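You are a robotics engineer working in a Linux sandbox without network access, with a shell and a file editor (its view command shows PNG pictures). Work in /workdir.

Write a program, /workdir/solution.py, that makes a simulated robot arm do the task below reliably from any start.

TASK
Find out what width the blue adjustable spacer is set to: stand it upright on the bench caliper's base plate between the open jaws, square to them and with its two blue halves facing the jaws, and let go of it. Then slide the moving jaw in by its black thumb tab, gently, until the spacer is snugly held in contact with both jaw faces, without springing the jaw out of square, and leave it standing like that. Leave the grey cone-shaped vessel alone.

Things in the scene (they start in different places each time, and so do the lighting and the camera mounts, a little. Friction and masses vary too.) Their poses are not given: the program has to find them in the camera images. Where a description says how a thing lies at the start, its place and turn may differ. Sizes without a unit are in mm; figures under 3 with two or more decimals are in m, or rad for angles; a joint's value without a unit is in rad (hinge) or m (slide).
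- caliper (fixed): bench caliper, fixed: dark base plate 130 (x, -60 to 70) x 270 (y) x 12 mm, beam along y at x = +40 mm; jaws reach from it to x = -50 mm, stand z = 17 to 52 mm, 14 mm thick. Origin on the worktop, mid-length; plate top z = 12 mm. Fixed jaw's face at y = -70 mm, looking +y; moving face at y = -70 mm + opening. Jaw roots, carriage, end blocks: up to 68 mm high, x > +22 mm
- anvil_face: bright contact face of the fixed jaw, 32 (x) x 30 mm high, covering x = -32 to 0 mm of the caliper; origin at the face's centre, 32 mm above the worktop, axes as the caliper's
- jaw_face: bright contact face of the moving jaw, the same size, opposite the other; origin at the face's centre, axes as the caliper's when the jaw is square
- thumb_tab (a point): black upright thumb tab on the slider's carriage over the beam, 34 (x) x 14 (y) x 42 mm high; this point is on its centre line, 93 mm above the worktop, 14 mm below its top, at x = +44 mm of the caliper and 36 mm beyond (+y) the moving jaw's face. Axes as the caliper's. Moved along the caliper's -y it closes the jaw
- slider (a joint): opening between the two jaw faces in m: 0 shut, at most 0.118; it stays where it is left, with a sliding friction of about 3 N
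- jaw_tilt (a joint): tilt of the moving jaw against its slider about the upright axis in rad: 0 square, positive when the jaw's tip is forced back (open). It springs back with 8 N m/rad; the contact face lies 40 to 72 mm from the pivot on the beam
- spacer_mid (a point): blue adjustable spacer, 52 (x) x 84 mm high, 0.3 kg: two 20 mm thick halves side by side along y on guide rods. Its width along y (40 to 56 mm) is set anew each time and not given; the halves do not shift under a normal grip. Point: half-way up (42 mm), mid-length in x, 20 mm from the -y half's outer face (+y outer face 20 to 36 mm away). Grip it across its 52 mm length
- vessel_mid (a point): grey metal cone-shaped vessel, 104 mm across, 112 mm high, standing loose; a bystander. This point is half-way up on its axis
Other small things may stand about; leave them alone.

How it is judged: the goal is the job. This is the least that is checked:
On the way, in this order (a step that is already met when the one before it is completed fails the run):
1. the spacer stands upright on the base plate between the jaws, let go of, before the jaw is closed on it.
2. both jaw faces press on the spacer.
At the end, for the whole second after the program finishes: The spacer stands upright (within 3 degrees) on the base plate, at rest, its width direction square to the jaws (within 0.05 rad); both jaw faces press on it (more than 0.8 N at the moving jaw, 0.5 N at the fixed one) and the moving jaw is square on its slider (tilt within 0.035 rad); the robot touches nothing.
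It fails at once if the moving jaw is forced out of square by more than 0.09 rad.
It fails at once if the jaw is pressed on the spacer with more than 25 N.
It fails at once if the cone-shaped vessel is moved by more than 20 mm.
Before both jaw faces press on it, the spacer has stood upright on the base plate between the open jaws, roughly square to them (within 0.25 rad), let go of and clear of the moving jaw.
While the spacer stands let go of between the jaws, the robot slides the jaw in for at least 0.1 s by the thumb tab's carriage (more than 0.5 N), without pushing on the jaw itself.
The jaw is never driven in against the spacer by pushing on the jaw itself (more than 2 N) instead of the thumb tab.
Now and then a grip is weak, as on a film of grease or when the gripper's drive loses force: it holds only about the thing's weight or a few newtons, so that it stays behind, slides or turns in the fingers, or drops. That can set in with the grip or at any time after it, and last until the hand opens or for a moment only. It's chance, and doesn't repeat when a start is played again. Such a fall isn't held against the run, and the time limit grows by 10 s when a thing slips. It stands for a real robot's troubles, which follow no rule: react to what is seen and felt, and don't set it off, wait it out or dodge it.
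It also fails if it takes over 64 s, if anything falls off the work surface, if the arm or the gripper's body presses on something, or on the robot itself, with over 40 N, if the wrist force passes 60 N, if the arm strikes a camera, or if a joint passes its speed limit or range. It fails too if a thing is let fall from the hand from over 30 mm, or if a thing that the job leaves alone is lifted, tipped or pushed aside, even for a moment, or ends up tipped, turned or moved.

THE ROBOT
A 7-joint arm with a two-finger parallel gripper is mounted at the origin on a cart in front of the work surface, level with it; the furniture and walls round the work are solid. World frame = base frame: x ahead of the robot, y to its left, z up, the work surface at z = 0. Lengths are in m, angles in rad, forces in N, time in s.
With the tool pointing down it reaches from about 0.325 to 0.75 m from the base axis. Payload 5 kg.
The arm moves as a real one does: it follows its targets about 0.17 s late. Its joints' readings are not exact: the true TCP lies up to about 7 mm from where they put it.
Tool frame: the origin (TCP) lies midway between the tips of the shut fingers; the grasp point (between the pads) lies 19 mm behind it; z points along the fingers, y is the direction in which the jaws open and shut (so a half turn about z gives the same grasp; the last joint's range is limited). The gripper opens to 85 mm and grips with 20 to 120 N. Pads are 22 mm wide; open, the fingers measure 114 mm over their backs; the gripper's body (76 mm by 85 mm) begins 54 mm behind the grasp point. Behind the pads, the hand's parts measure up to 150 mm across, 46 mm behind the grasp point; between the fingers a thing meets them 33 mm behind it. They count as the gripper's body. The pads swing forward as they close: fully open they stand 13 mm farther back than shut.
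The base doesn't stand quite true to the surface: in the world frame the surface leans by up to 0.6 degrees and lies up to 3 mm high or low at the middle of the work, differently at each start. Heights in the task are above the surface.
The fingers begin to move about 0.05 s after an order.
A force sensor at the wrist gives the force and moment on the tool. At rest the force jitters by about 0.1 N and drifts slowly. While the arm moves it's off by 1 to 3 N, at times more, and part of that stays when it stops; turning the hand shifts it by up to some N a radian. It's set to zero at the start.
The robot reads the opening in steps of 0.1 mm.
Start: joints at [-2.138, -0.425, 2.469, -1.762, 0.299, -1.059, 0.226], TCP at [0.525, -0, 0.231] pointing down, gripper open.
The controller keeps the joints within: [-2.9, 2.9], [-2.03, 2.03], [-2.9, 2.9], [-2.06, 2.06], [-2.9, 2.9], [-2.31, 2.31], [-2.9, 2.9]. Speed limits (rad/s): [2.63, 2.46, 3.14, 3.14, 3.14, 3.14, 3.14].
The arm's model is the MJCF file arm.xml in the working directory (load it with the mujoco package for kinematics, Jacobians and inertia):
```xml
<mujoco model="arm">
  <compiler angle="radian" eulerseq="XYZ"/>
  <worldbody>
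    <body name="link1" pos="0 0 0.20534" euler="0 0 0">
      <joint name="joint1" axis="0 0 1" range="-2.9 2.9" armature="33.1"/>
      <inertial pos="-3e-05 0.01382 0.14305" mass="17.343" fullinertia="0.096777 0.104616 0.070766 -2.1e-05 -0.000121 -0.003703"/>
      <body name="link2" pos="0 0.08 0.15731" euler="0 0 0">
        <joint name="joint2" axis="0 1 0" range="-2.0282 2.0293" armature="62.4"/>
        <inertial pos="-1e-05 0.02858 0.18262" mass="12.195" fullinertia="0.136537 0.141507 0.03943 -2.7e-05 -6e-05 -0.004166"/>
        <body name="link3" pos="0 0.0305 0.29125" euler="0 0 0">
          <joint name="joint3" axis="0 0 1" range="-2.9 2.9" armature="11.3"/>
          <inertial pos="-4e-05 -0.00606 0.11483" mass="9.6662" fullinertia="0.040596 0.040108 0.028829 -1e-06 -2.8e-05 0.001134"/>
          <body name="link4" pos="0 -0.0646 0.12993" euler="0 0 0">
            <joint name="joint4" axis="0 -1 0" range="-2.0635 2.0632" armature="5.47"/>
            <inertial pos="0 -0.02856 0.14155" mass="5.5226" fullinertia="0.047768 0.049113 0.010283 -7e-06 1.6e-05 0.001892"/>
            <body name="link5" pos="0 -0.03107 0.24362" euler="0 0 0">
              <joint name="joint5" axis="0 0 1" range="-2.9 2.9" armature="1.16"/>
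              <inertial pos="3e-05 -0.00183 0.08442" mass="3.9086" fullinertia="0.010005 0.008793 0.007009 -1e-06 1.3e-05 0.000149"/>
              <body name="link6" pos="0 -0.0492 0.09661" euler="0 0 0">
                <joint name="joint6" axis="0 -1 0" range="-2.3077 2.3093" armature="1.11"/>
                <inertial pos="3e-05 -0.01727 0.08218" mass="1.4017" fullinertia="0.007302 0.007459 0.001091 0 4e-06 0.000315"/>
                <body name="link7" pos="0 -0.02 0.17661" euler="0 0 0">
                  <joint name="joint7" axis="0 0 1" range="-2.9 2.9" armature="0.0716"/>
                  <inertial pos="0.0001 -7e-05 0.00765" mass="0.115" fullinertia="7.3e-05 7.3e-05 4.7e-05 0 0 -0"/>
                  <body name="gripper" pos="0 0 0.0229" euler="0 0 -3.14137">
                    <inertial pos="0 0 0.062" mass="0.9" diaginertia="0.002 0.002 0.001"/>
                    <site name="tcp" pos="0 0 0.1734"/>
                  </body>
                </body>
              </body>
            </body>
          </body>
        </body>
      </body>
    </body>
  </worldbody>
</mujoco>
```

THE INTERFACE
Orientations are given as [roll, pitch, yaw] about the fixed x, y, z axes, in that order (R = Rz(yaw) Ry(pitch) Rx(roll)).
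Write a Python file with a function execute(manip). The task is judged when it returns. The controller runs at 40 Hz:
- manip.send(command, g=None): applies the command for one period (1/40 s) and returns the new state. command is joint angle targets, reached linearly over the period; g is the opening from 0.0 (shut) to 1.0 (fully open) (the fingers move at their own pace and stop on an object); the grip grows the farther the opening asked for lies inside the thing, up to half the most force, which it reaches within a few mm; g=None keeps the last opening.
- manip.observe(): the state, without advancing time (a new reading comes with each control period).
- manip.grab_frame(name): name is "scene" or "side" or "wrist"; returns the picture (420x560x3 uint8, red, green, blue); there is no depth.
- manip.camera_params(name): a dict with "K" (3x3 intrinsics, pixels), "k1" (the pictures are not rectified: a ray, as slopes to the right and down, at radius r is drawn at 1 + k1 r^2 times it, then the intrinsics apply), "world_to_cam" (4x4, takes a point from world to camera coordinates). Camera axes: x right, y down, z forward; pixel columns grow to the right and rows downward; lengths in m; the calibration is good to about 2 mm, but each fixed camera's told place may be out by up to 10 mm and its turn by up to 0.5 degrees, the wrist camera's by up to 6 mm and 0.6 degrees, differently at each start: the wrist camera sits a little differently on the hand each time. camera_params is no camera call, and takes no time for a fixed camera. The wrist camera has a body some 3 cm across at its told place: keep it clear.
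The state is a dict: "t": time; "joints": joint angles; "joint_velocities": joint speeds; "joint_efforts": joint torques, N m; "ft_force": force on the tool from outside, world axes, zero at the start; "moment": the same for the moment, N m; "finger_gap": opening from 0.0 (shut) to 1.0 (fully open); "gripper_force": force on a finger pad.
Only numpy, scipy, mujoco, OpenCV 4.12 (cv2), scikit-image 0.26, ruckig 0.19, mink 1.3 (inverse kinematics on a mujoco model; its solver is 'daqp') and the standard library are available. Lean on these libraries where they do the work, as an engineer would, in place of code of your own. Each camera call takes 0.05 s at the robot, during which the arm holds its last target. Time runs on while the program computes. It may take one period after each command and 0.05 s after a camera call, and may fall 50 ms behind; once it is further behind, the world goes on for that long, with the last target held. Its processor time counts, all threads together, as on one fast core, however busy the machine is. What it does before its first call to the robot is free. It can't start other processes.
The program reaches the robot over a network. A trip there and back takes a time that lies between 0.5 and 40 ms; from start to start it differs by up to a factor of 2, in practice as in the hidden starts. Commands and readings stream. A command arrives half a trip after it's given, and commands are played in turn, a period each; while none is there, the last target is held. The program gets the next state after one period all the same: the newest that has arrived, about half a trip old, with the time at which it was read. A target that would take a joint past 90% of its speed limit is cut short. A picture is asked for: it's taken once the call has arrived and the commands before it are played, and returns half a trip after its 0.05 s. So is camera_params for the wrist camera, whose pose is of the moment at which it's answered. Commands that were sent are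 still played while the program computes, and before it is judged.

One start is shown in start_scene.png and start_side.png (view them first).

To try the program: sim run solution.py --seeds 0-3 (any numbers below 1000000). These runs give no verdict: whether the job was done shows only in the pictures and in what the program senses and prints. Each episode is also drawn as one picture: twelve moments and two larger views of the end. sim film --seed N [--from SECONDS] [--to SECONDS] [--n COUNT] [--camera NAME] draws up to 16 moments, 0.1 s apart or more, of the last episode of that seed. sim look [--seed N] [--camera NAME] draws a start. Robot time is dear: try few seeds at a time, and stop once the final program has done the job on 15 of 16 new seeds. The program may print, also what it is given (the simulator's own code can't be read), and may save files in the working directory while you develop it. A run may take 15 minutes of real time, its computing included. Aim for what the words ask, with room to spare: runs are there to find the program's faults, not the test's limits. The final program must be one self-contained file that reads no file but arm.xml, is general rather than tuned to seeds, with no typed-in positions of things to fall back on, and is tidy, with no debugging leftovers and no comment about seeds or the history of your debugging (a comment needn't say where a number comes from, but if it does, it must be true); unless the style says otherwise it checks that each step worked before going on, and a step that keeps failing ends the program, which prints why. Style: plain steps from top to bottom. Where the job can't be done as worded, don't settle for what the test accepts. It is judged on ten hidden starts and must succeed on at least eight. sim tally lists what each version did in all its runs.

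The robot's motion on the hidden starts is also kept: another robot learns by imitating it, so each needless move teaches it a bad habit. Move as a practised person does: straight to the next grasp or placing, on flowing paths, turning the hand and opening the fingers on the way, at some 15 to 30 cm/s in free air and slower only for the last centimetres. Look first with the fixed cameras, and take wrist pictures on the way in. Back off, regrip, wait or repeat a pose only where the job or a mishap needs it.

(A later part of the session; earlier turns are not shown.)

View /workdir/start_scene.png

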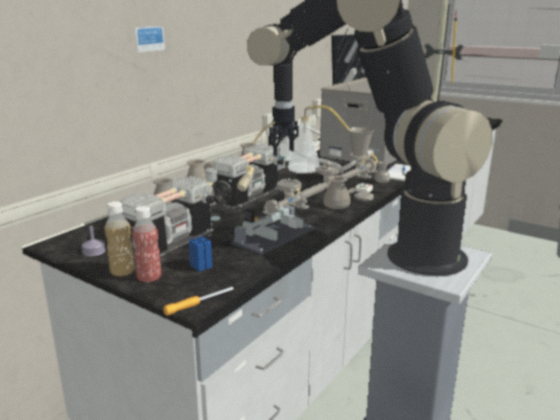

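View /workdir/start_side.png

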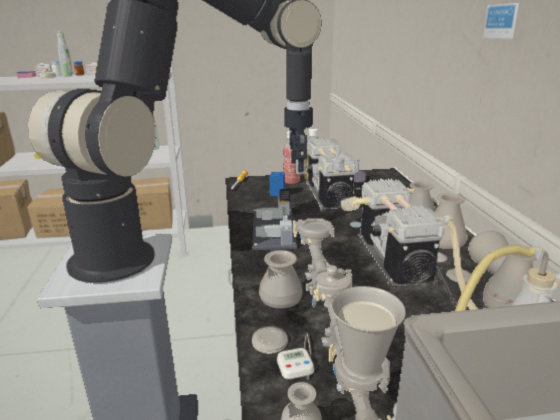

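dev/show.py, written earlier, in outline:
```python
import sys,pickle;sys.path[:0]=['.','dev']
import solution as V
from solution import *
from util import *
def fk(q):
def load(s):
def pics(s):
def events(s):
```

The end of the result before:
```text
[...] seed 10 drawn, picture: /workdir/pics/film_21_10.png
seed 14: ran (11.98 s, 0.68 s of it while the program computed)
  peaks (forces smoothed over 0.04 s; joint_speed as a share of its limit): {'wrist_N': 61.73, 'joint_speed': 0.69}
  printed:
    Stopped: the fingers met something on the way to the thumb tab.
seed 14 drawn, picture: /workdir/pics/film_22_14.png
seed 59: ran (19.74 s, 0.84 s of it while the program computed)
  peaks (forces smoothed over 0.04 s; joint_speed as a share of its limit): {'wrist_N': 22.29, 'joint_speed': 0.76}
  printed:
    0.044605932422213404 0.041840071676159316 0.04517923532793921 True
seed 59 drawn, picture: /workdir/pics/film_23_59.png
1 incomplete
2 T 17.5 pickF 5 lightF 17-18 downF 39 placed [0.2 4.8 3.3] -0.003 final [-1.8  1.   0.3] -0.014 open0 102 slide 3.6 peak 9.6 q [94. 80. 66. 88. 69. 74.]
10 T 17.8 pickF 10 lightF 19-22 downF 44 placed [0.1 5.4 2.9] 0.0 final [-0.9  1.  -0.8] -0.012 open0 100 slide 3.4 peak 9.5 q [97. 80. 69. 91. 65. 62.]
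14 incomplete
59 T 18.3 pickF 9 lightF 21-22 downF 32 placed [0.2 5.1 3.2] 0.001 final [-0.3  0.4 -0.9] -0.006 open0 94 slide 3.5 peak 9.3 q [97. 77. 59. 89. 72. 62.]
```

```bash
cd /workdir; python dev/show.py 14; python dev/show.py 14 8.9 11.1 2;  python dev/show.py 1; python dev/show.py 1 11.3 14 2; python dev/show.py 10 9.2 10.3 1
```

```text
      fit PADS 0.96;
find_caliper    0.27-0.72 [558.5 162.5 0.0|0.000 0.000 0.080]
spot_spacer     0.72-0.78 [559.3 379.7 40.3|0.000 0.000 2.793]      fit SPACER 0.99;      fit SPACER 0.99;      fit SPACER 0.99;      fit SPACER 0.99;
measure_spacer  3.78-3.83 [565.3 372.9 34.1|-0.001 0.005 2.838] 0.0491
pick_up         3.83-5.61 [0.5 0.0 3.5|3.140 -0.001 -1.571]
carry           5.61-8.03       fit SPACER 0.80;      fit SPACER 0.79;
track_spacer    8.13-8.13 [544.3 130.0 130.1|-0.008 -0.004 0.078]      fit CALIPER 0.67;
refine_caliper  8.13-8.21 [557.2 158.8 -7.0|-0.002 -0.001 0.096] 0.0960
set_down        8.03-10.43 [545.1 117.1 49.5|-0.000 -0.000 0.097] [557.2 158.8 -7.0|-0.002 -0.001 0.096]      fit SPACER 0.63;      fit SPACER 0.63;
track_spacer    10.49-10.49 [545.2 117.0 50.5|-0.001 -0.009 0.102]
8.93 [544.8 118.3  95.1] [544.4 120.6 102.3] [-0.1  0.4 -3.7] gap 51.5/51 F 17
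8.98 [544.8 118.1  92.7] [544.5 119.6  99.7] [ 0.3  0.4 -3.5] gap 51.5/51 F 17
9.03 [544.8 118.1  89.7] [544.6 118.8  97.4] [ 0.   0.5 -3.4] gap 51.5/51 F 17
9.08 [544.8 118.1  86.1] [544.8 118.3  95.2] [-0.3  0.3 -3.5] gap 51.5/51 F 17
9.13 [544.8 118.1  82.4] [545.  118.1  92.9] [ 0.1  0.4 -3.4] gap 51.5/51 F 17
9.18 [544.8 118.1  78.7] [545.3 118.2  90.3] [-0.2  0.6 -2.9] gap 51.5/51 F 17
9.23 [544.8 118.1  75. ] [545.4 118.3  87.2] [-0.1  0.  -3.1] gap 51.5/51 F 17
9.28 [544.8 118.1  71.3] [545.4 118.3  83.7] [-0.6  0.5 -2.6] gap 51.5/51 F 17
9.33 [544.8 118.1  67.7] [545.2 118.3  79.9] [-0.2  0.3 -3. ] gap 51.5/51 F 17
9.38 [544.8 118.1  64. ] [545.  118.2  75.9] [-0.5  0.2 -4. ] gap 51.5/51 F 17
9.43 [544.8 118.1  60.3] [544.8 118.1  71.8] [ 0.   0.  -3.4] gap 51.5/51 F 17
9.48 [544.8 118.1  57. ] [544.6 118.   67.9] [-0.2  0.7 -3. ] gap 51.5/51 F 17
9.53 [544.8 118.1  54.7] [544.5 118.   64. ] [ 0.1  0.8 -3.7] gap 51.5/51 F 17
9.58 [544.8 118.1  53.6] [544.4 118.   60.5] [-0.5  0.4 -3.5] gap 51.5/51 F 17
9.63 [544.8 118.1  53.2] [544.2 117.9  57.4] [ 0.   0.7 -3.4] gap 51.5/51 F 17
9.68 [544.8 118.1  53. ] [544.  117.8  55. ] [ 0.1  0.4 -3.7] gap 51.5/51 F 17
9.73 [544.8 118.1  52.8] [543.9 117.8  53.4] [-0.3  0.4 -3.4] gap 51.5/51 F 17
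9.78 [544.8 118.1  52.4] [544.  117.8  52.7] [-0.6  0.3 -3.8] gap 51.5/51 F 17
9.83 [544.8 118.1  52.1] [544.3 118.   52.7] [-0.2  0.4 -3.5] gap 51.5/51 F 17
9.88 [544.8 118.1  51.7] [544.7 118.1  52.8] [-0.4  0.4 -3.6] gap 51.5/51 F 17
9.93 [544.8 118.1  51.4] [544.9 118.3  52.8] [-0.3  0.4 -3.4] gap 51.5/51 F 17
9.98 [544.8 118.1  51. ] [545.1 118.4  52.8] [-0.5  0.6 -3.5] gap 51.5/51 F 17
10.03 [544.8 118.1  50.7] [545.3 118.4  52.7] [-0.3  0.5 -3.5] gap 51.5/51 F 17
10.08 [544.8 118.1  50.3] [545.4 118.5  52.5] [-0.1  0.5 -3.4] gap 51.5/51 F 17
10.13 [544.8 118.1  50. ] [545.4 118.5  52.2] [-0.2  0.4 -3.2] gap 51.5/51 F 17
10.18 [544.8 118.1  49.6] [545.3 118.5  51.7] [-0.3  0.4 -3.3] gap 51.5/51 F 17
10.23 [544.8 118.1  49.3] [545.2 118.4  51.1] [-0.3  0.3 -3.1] gap 51.5/51 F 17
10.28 [544.8 118.1  48.9] [545.  118.3  50.5] [-1.   1.6  4.6] gap 51.5/51 F 18
10.33 [545.  118.3  50.5] [545.  118.2  50.1] [-4.7  2.7 30.6] gap 51.6/72 F 21
10.38 [545.  118.3  50.5] [544.9 118.1  49.8] [-0.2  0.   0.4] gap 57.4/72 F 0
10.43 [545.  118.3  50.5] [544.8 118.1  49.7] [-0.2 -0.   0.2] gap 64.6/72 F 0
10.54 [545.  118.3  50.7] [544.9 118.1  49.8] [-0.4  0.  -0.1] gap 71.9/72 F 0
10.59 [545.  118.3  51.8] [545.  118.2  50. ] [-0.2  0.1 -0. ] gap 72.1/72 F 0
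10.64 [545.  118.3  54.6] [545.1 118.2  50.2] [-0.4  0.1 -0.2] gap 72.1/72 F 0
10.69 [545.  118.3  59.1] [544.9 118.3  50.6] [-0.2  0.  -0.5] gap 72.1/72 F 0
10.74 [545.  118.3  64.6] [544.2 118.1  51.6] [ 0.2  0.5 -0.9] gap 72.1/72 F 0
10.79 [545.  118.3  70.3] [543.4 117.7  53.9] [-0.1  0.4 -0.8] gap 72.1/72 F 0
10.84 [545.  118.3  75.9] [543.2 117.6  57.6] [ 0.   0.8 -1. ] gap 72.1/72 F 0
10.89 [545.  118.3  81.6] [543.6 117.7  62.6] [-0.1  0.7 -0.5] gap 72.1/72 F 0
10.94 [545.  118.3  87.2] [544.2 117.9  68.7] [ 0.   0.9 -0.1] gap 72.1/72 F 0
10.99 [545.  118.3  92.9] [545.  118.2  75.3] [ 0.7  1.1 -0.2] gap 72.1/72 F 0
11.04 [545.  118.3  98.5] [545.6 118.5  81.9] [0.3 0.6 0.6] gap 72.1/72 F 0
11.09 [545.1 118.3 104.2] [546.  118.6  88.2] [ 0.7 -0.1  0.4] gap 72.1/0 F 0
      fit PADS 0.94;
find_caliper    0.28-0.57 [519.5 227.5 0.0|0.000 0.000 0.160]
spot_spacer     0.57-0.62 [381.0 -278.5 39.4|0.000 0.000 0.873]      fit SPACER 0.95;      fit SPACER 0.95;      fit SPACER 0.97;      fit SPACER 0.97;
measure_spacer  3.13-3.18 [379.4 -280.6 36.6|0.004 -0.001 0.837] 0.0475
pick_up         3.18-4.96 [-0.9 0.0 3.8|-3.139 -0.001 -1.571]
carry           4.96-8.31       fit SPACER 0.80;      fit SPACER 0.80;
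track_spacer    8.42-8.42 [508.4 195.9 131.0|0.004 0.002 0.160]      fit CALIPER 0.66;
refine_caliper  8.42-8.47 [522.5 227.2 -7.8|-0.000 0.000 0.139] 0.0980
set_down        8.31-10.74 [512.6 184.3 48.4|0.000 -0.000 0.139] [522.5 227.2 -7.8|-0.000 0.000 0.139]      fit SPACER 0.67;      fit SPACER 0.69;
track_spacer    10.81-10.81 [512.6 184.5 49.4|0.011 0.006 0.139]
11.33 [512.8 182.7  95.2] [512.9 182.8  77.2] [-1.5  1.3  0.2] gap 72.1/72 F 0
11.38 [512.8 182.7 100.8] [513.5 183.   83.7] [-1.4  0.4  0.5] gap 72.1/72 F 0
11.43 [512.9 183.1 106.2] [513.8 183.2  89.9] [-2.  -0.3 -0.5] gap 72.1/0 F 0
11.48 [513.5 185.6 110.5] [513.9 183.2  95.6] [-1.4  0.3 -0.4] gap 67.4/0 F 0
11.53 [515.1 192.2 113.1] [513.9 183.2 100.9] [-1.7 -0.7 -0. ] gap 60.4/0 F 0
11.58 [517.6 202.7 114.1] [514.3 184.  105.9] [-2.1 -0.2  0. ] gap 53.0/0 F 0
11.63 [520.7 215.5 114.2] [515.6 186.9 110.5] [-2.7 -1.3  0.1] gap 45.4/0 F 0
11.68 [523.9 228.6 114.2] [517.9 192.7 114.5] [-2.6 -1.7  0. ] gap 37.8/0 F 0
11.73 [527.1 241.7 114.2] [520.8 201.6 117.4] [-1.3 -1.2  0.4] gap 30.2/0 F 0
11.78 [530.2 254.9 114.2] [523.9 212.5 119. ] [-0.9 -0.1  0.3] gap 22.7/0 F 0
11.83 [533.4 268.  114.2] [526.6 224.5 119.1] [-1.3 -0.4  1.6] gap 15.2/0 F 0
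11.88 [536.6 281.1 114.2] [529.  237.3 118.4] [-2.1  0.8  1.1] gap 7.7/0 F 0
11.93 [539.7 294.2 114.2] [531.3 250.3 117.2] [-1.2 -0.2  0.9] gap 0.9/0 F 0
11.98 [542.9 307.4 114.2] [533.8 263.3 116. ] [-1.2 -1.1 -0.3] gap 0.0/0 F 0
12.03 [546.  320.2 114.2] [536.5 276.3 115.2] [-0.9 -0.1 -0. ] gap 0.0/0 F 0
12.08 [548.6 331.  114.2] [539.5 289.4 114.9] [-1.   0.5 -1.5] gap 0.0/0 F 0
12.13 [550.3 337.9 114.2] [542.6 302.3 114.8] [-1.2  0.7 -0.5] gap 0.0/0 F 0
12.18 [551.  340.7 113.9] [545.4 314.5 114.4] [-1.5  1.2  0.9] gap 0.0/0 F 0
12.23 [551.1 341.2 113. ] [547.4 324.7 113.3] [-1.5  2.3  0.8] gap 0.0/0 F 0
12.28 [551.1 341.2 111. ] [548.4 331.9 111.3] [-1.3  1.5  0.1] gap 0.0/0 F 0
12.33 [551.1 341.2 108.4] [548.5 336.1 109. ] [-0.9  0.6 -0.2] gap 0.0/0 F 0
12.38 [551.1 341.2 105.5] [548.6 338.2 107.2] [-1.5  0.7 -0.7] gap 0.0/0 F 0
12.43 [551.1 341.2 102.6] [548.7 338.9 106.3] [-1.6 -0.1  0.1] gap 0.0/0 F 0
12.48 [551.1 341.2  99.7] [549.2 339.5 106.3] [-2.2  0.2  0.4] gap 0.0/0 F 0
12.53 [551.1 341.2  96.8] [550.6 340.6 106.5] [-1.8  0.2  0.8] gap 0.0/0 F 0
12.58 [551.1 341.2  93.9] [551.9 341.6 106.2] [-1.3  0.9  0.6] gap 0.0/0 F 0
12.63 [551.1 341.2  91. ] [552.6 342.1 104.8] [-1.6  0.6  1.2] gap 0.0/0 F 0
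12.68 [551.1 341.2  88.1] [552.7 342.2 102.4] [-1.7  0.4  1.1] gap 0.0/0 F 0
12.73 [551.1 341.1  85.4] [552.5 341.9  98.9] [-1.7 -0.   1. ] gap 0.0/0 F 0
12.78 [551.1 340.7  83.1] [552.2 341.6  94.9] [-2.   0.1  0.4] gap 0.0/0 F 0
12.83 [551.3 339.6  81.8] [551.7 341.1  90.7] [-1.   0.2  0.1] gap 0.0/0 F 0
12.88 [551.5 337.8  81.3] [551.2 340.5  86.7] [-1.2  0.3 -0.1] gap 0.0/0 F 0
12.93 [551.8 335.6  81.2] [550.7 339.8  83.3] [-1.   0.7  0. ] gap 0.0/0 F 0
12.98 [552.2 333.4  81.2] [550.3 338.8  80.9] [-1.2 -0.2 -0.2] gap 0.0/0 F 0
13.03 [552.5 331.2  81.2] [550.2 337.5  79.7] [-1.8  0.3  0.4] gap 0.0/0 F 0
13.08 [552.8 328.9  81.2] [550.5 335.7  79.3] [-1.7  0.9 -0.3] gap 0.0/0 F 0
13.13 [553.1 326.7  81.2] [551.1 333.8  79.8] [-1.5  0.7  0.4] gap 0.0/0 F 0
13.18 [553.4 324.5  81.2] [551.9 331.7  80.6] [-1.7  0.6  0.2] gap 0.0/0 F 0
13.23 [553.7 322.3  81.2] [552.8 329.7  81.5] [-1.   0.5  0.2] gap 0.0/0 F 0
13.28 [554.  320.   81.2] [553.5 327.5  82.3] [-1.   1.   0.2] gap 0.0/0 F 0
13.33 [554.3 317.8  81.2] [554.  325.4  82.7] [-1.1  0.5  0.1] gap 0.0/0 F 0
13.38 [554.6 315.6  81.2] [554.3 323.2  82.7] [-1.5  0.5  0.1] gap 0.0/0 F 0
13.43 [555.  313.3  81.2] [554.5 320.9  82.5] [-1.7  0.4  0.2] gap 0.0/0 F 0
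13.48 [555.3 311.1  81.2] [554.6 318.6  82. ] [-1.8  0.3  0.2] gap 0.0/0 F 0
13.53 [555.6 308.9  81.2] [554.7 316.3  81.5] [-1.6  0.5 -0.1] gap 0.0/0 F 0
13.58 [555.9 306.7  81.2] [554.8 314.1  81.1] [-2.   0.2 -0.1] gap 0.0/0 F 0
13.63 [556.2 304.4  81.2] [555.1 312.   80.9] [-2.4  3.5  2.7] gap 0.0/0 F 2
13.68 [556.5 302.2  81.2] [555.4 309.9  80.9] [-2.5  3.3  1.9] gap 0.0/0 F 2
13.73 [556.8 300.   81.2] [555.6 307.7  80.9] [-2.2  3.9 -1.4] gap 0.0/0 F 2
13.78 [557.1 297.7  81.2] [555.9 305.5  81. ] [-1.7  3.4 -3.2] gap -0.0/0 F 2
13.83 [557.4 295.5  81.2] [556.2 303.3  81.1] [-1.4  3.6 -3.5] gap 0.0/0 F 2
13.88 [557.8 293.3  81.2] [556.5 301.   81.1] [-1.9  3.4 -3.1] gap 0.0/0 F 2
13.93 [558.1 291.1  81.2] [556.9 298.8  81.2] [-2.6  3.7 -3.1] gap 0.0/0 F 2
13.98 [558.4 288.8  81.2] [557.2 296.5  81.2] [-2.6  3.8 -2.6] gap 0.0/0 F 2
9.22 [426.  111.1  78.7] [426.6 111.6  90.9] [ 0.8  0.2 -3.7] gap 51.5/51 F 19
9.24 [426.  111.1  76.9] [426.6 111.7  89.1] [ 0.6  0.1 -3.4] gap 51.5/51 F 19
9.27 [426.  111.1  75. ] [426.5 111.7  87.3] [ 0.5  0.  -3.7] gap 51.5/51 F 19
9.29 [426.  111.1  73.2] [426.4 111.7  85.4] [ 0.8  0.2 -4.2] gap 51.5/51 F 19
9.32 [426.  111.1  71.3] [426.3 111.7  83.4] [ 0.7 -0.1 -4.6] gap 51.5/51 F 19
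9.34 [426.  111.1  69.5] [426.2 111.6  81.4] [ 0.8 -0.2 -4. ] gap 51.5/51 F 19
9.37 [426.  111.1  67.7] [426.  111.6  79.4] [ 0.6  0.3 -3.9] gap 51.5/51 F 19
9.39 [426.  111.1  65.8] [425.9 111.5  77.3] [ 0.3 -0.2 -3.5] gap 51.5/51 F 19
9.42 [426.  111.1  64. ] [425.8 111.4  75.3] [ 0.4 -0.1 -3.4] gap 51.5/51 F 19
9.44 [426.  111.1  62.3] [425.7 111.3  73.3] [ 0.3 -0.2 -3.7] gap 51.5/51 F 19
9.47 [426.  111.1  60.7] [425.6 111.2  71.4] [ 0.5 -0.1 -4.2] gap 51.5/51 F 19
9.49 [426.  111.1  59.4] [425.6 111.2  69.5] [ 0.5 -0.6 -3.9] gap 51.5/51 F 19
9.52 [426.  111.1  58.4] [425.5 111.1  67.6] [ 0.2  0.2 -3.7] gap 51.5/51 F 19
9.54 [426.  111.1  57.7] [425.5 111.   65.8] [ 0.2  0.6 -3.8] gap 51.5/51 F 19
9.57 [426.  111.1  57.2] [425.5 111.   64.1] [ 0.3  0.2 -4. ] gap 51.5/51 F 19
9.59 [426.  111.1  57. ] [425.4 110.9  62.5] [ 0.6  0.2 -4. ] gap 51.5/51 F 19
9.62 [426.  111.1  56.9] [425.3 110.8  61. ] [ 0.3  0.5 -4. ] gap 51.5/51 F 19
9.64 [426.  111.1  56.8] [425.2 110.7  59.8] [ 0.4  0.8 -4.2] gap 51.5/51 F 19
9.67 [426.  111.1  56.7] [425.1 110.7  58.7] [ 0.5  0.6 -3.7] gap 51.5/51 F 19
9.69 [426.  111.1  56.6] [425.  110.6  57.8] [ 0.2  0.4 -3.9] gap 51.5/51 F 19
9.72 [426.  111.1  56.4] [424.9 110.6  57.2] [ 0.6  0.3 -3.6] gap 51.5/51 F 19
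9.74 [426.  111.1  56.3] [425.  110.6  56.7] [ 0.5  0.1 -3.7] gap 51.5/51 F 19
9.77 [426.  111.1  56.1] [425.1 110.6  56.5] [ 0.4  0.1 -3.6] gap 51.5/51 F 19
9.79 [426.  111.1  55.9] [425.2 110.7  56.4] [ 0.4  0.1 -3.5] gap 51.5/51 F 19
9.82 [426.  111.1  55.7] [425.4 110.9  56.3] [ 0.2  0.3 -3.4] gap 51.5/51 F 19
9.84 [426.  111.1  55.6] [425.6 111.   56.4] [ 0.3  0.5 -3.3] gap 51.5/51 F 19
9.87 [426.  111.1  55.4] [425.8 111.1  56.4] [ 0.3  0.4 -3.2] gap 51.5/51 F 19
9.89 [426.  111.1  55.2] [426.  111.2  56.5] [ 0.3  0.4 -3.4] gap 51.5/51 F 19
9.92 [426.  111.1  55. ] [426.2 111.3  56.5] [ 0.4  0.3 -3.4] gap 51.5/51 F 19
9.94 [426.  111.1  54.9] [426.3 111.4  56.6] [ 0.2  0.3 -3.3] gap 51.5/51 F 19
9.97 [426.  111.1  54.7] [426.4 111.5  56.5] [ 0.4  0.3 -3.4] gap 51.5/51 F 19
9.99 [426.  111.1  54.5] [426.5 111.6  56.5] [ 0.3  0.3 -3.4] gap 51.5/51 F 19
10.02 [426.  111.1  54.3] [426.6 111.6  56.4] [ 0.2  0.4 -3.4] gap 51.5/51 F 19
10.04 [426.  111.1  54.2] [426.6 111.7  56.3] [ 0.2  0.5 -3.5] gap 51.5/51 F 19
10.07 [426.  111.1  54. ] [426.6 111.7  56.2] [ 0.3  0.3 -3.2] gap 51.5/51 F 19
10.09 [426.  111.1  53.8] [426.6 111.7  56. ] [ 0.   0.4 -3.3] gap 51.5/51 F 19
10.12 [426.  111.1  53.6] [426.6 111.7  55.8] [ 0.2  0.3 -3.3] gap 51.5/51 F 19
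10.14 [426.  111.1  53.5] [426.6 111.7  55.5] [ 0.2  0.3 -3.3] gap 51.5/51 F 19
10.17 [426.  111.1  53.3] [426.5 111.6  55.3] [ 0.3  0.2 -3.3] gap 51.5/51 F 19
10.19 [426.  111.1  53.1] [426.4 111.6  55. ] [ 0.4  0.3 -3.4] gap 51.5/51 F 19
10.22 [426.  111.1  52.9] [426.3 111.5  54.6] [ 0.4  0.4 -3.6] gap 51.5/51 F 19
10.24 [426.  111.1  52.8] [426.2 111.5  54.3] [ 0.4  0.  -3.6] gap 51.5/51 F 19
10.27 [426.  111.1  52.6] [426.1 111.4  54. ] [ 0.3  0.2 -3.4] gap 51.5/51 F 19
10.29 [426.  111.1  52.4] [426.1 111.3  53.7] [ 0.5  0.5 -3.4] gap 51.5/51 F 19
```

```bash
cd /workdir; python -c "
import sys;sys.path[:0]=['.','dev']
from show import *
for s,a in ((14,11.0),(1,13.85)):
  log,fr,ev=load(s);print(len(log),log[-1][2]['t'])
  for q,g,st in log[-8:]: print(st['t'],fk(st['joints'])[:3,3]*1000,st['ft_force'],st['finger_gap']*85,st['gripper_force'])
"; sim film --seed 14 --from 10.8 --to 12 --n 8 --camera wrist; sim film --seed 1 --from 13.2 --to 14.4 --n 8 --camera side
```

View /workdir/pics/film_22_14.png

View /workdir/pics/film_19_1.png

```text
436 11.9667
11.7917 [579.4 232.2 115.4] [ 0.4 -0.1  0.1] 0.0 0.0
11.8167 [581.2 238.3 115.3] [ 1.1  0.5 -0.3] 0.0 0.0
11.8417 [582.8 244.2 115.1] [ 0.8  0.8 -0.5] 0.0 0.0
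11.8667 [584.3 249.7 114.7] [0.  2.2 0.1] 0.0 0.0
11.8917 [585.5 254.7 114.1] [0.6 2.1 0.3] 0.0 0.0
11.9167 [586.3 259.  113.3] [ 0.3  2.  -0. ] 0.0 0.0
11.9417 [586.9 262.6 112.3] [ 0.2  2.1 -0.1] 0.0 0.0
11.9667 [587.4 264.4 111.6] [-11.3 -28.6  61.8] -0.0 13.059070984600112
527 14.0833
13.9083 [556.7 299.9  81.1] [-2.3  3.5 -3.3] 0.0 1.6368622300797142
13.9333 [556.9 298.8  81.2] [-2.6  3.7 -3.1] 0.0 1.6359245657804422
13.9583 [557.  297.6  81.2] [-2.7  4.  -2.9] 0.0 1.6372826305450872
13.9833 [557.2 296.5  81.2] [-2.6  3.8 -2.6] 0.0 1.6359360035858117
14.0083 [557.3 295.4  81.2] [-2.4  3.2 -2.5] 0.0 1.6351458712597378
14.0333 [557.5 294.3  81.1] [-5.7  7.4 -0. ] -0.0 1.5449450226151384
14.0583 [557.6 293.2  81.2] [-11.1  10.4   4.7] -0.0 1.6659360923222266
14.0833 [557.6 292.2  81.2] [-16.1  12.9  10.5] -0.0 1.7758486460661516
picture: /workdir/pics/part_2_14.png
picture: /workdir/pics/part_3_1.png
```

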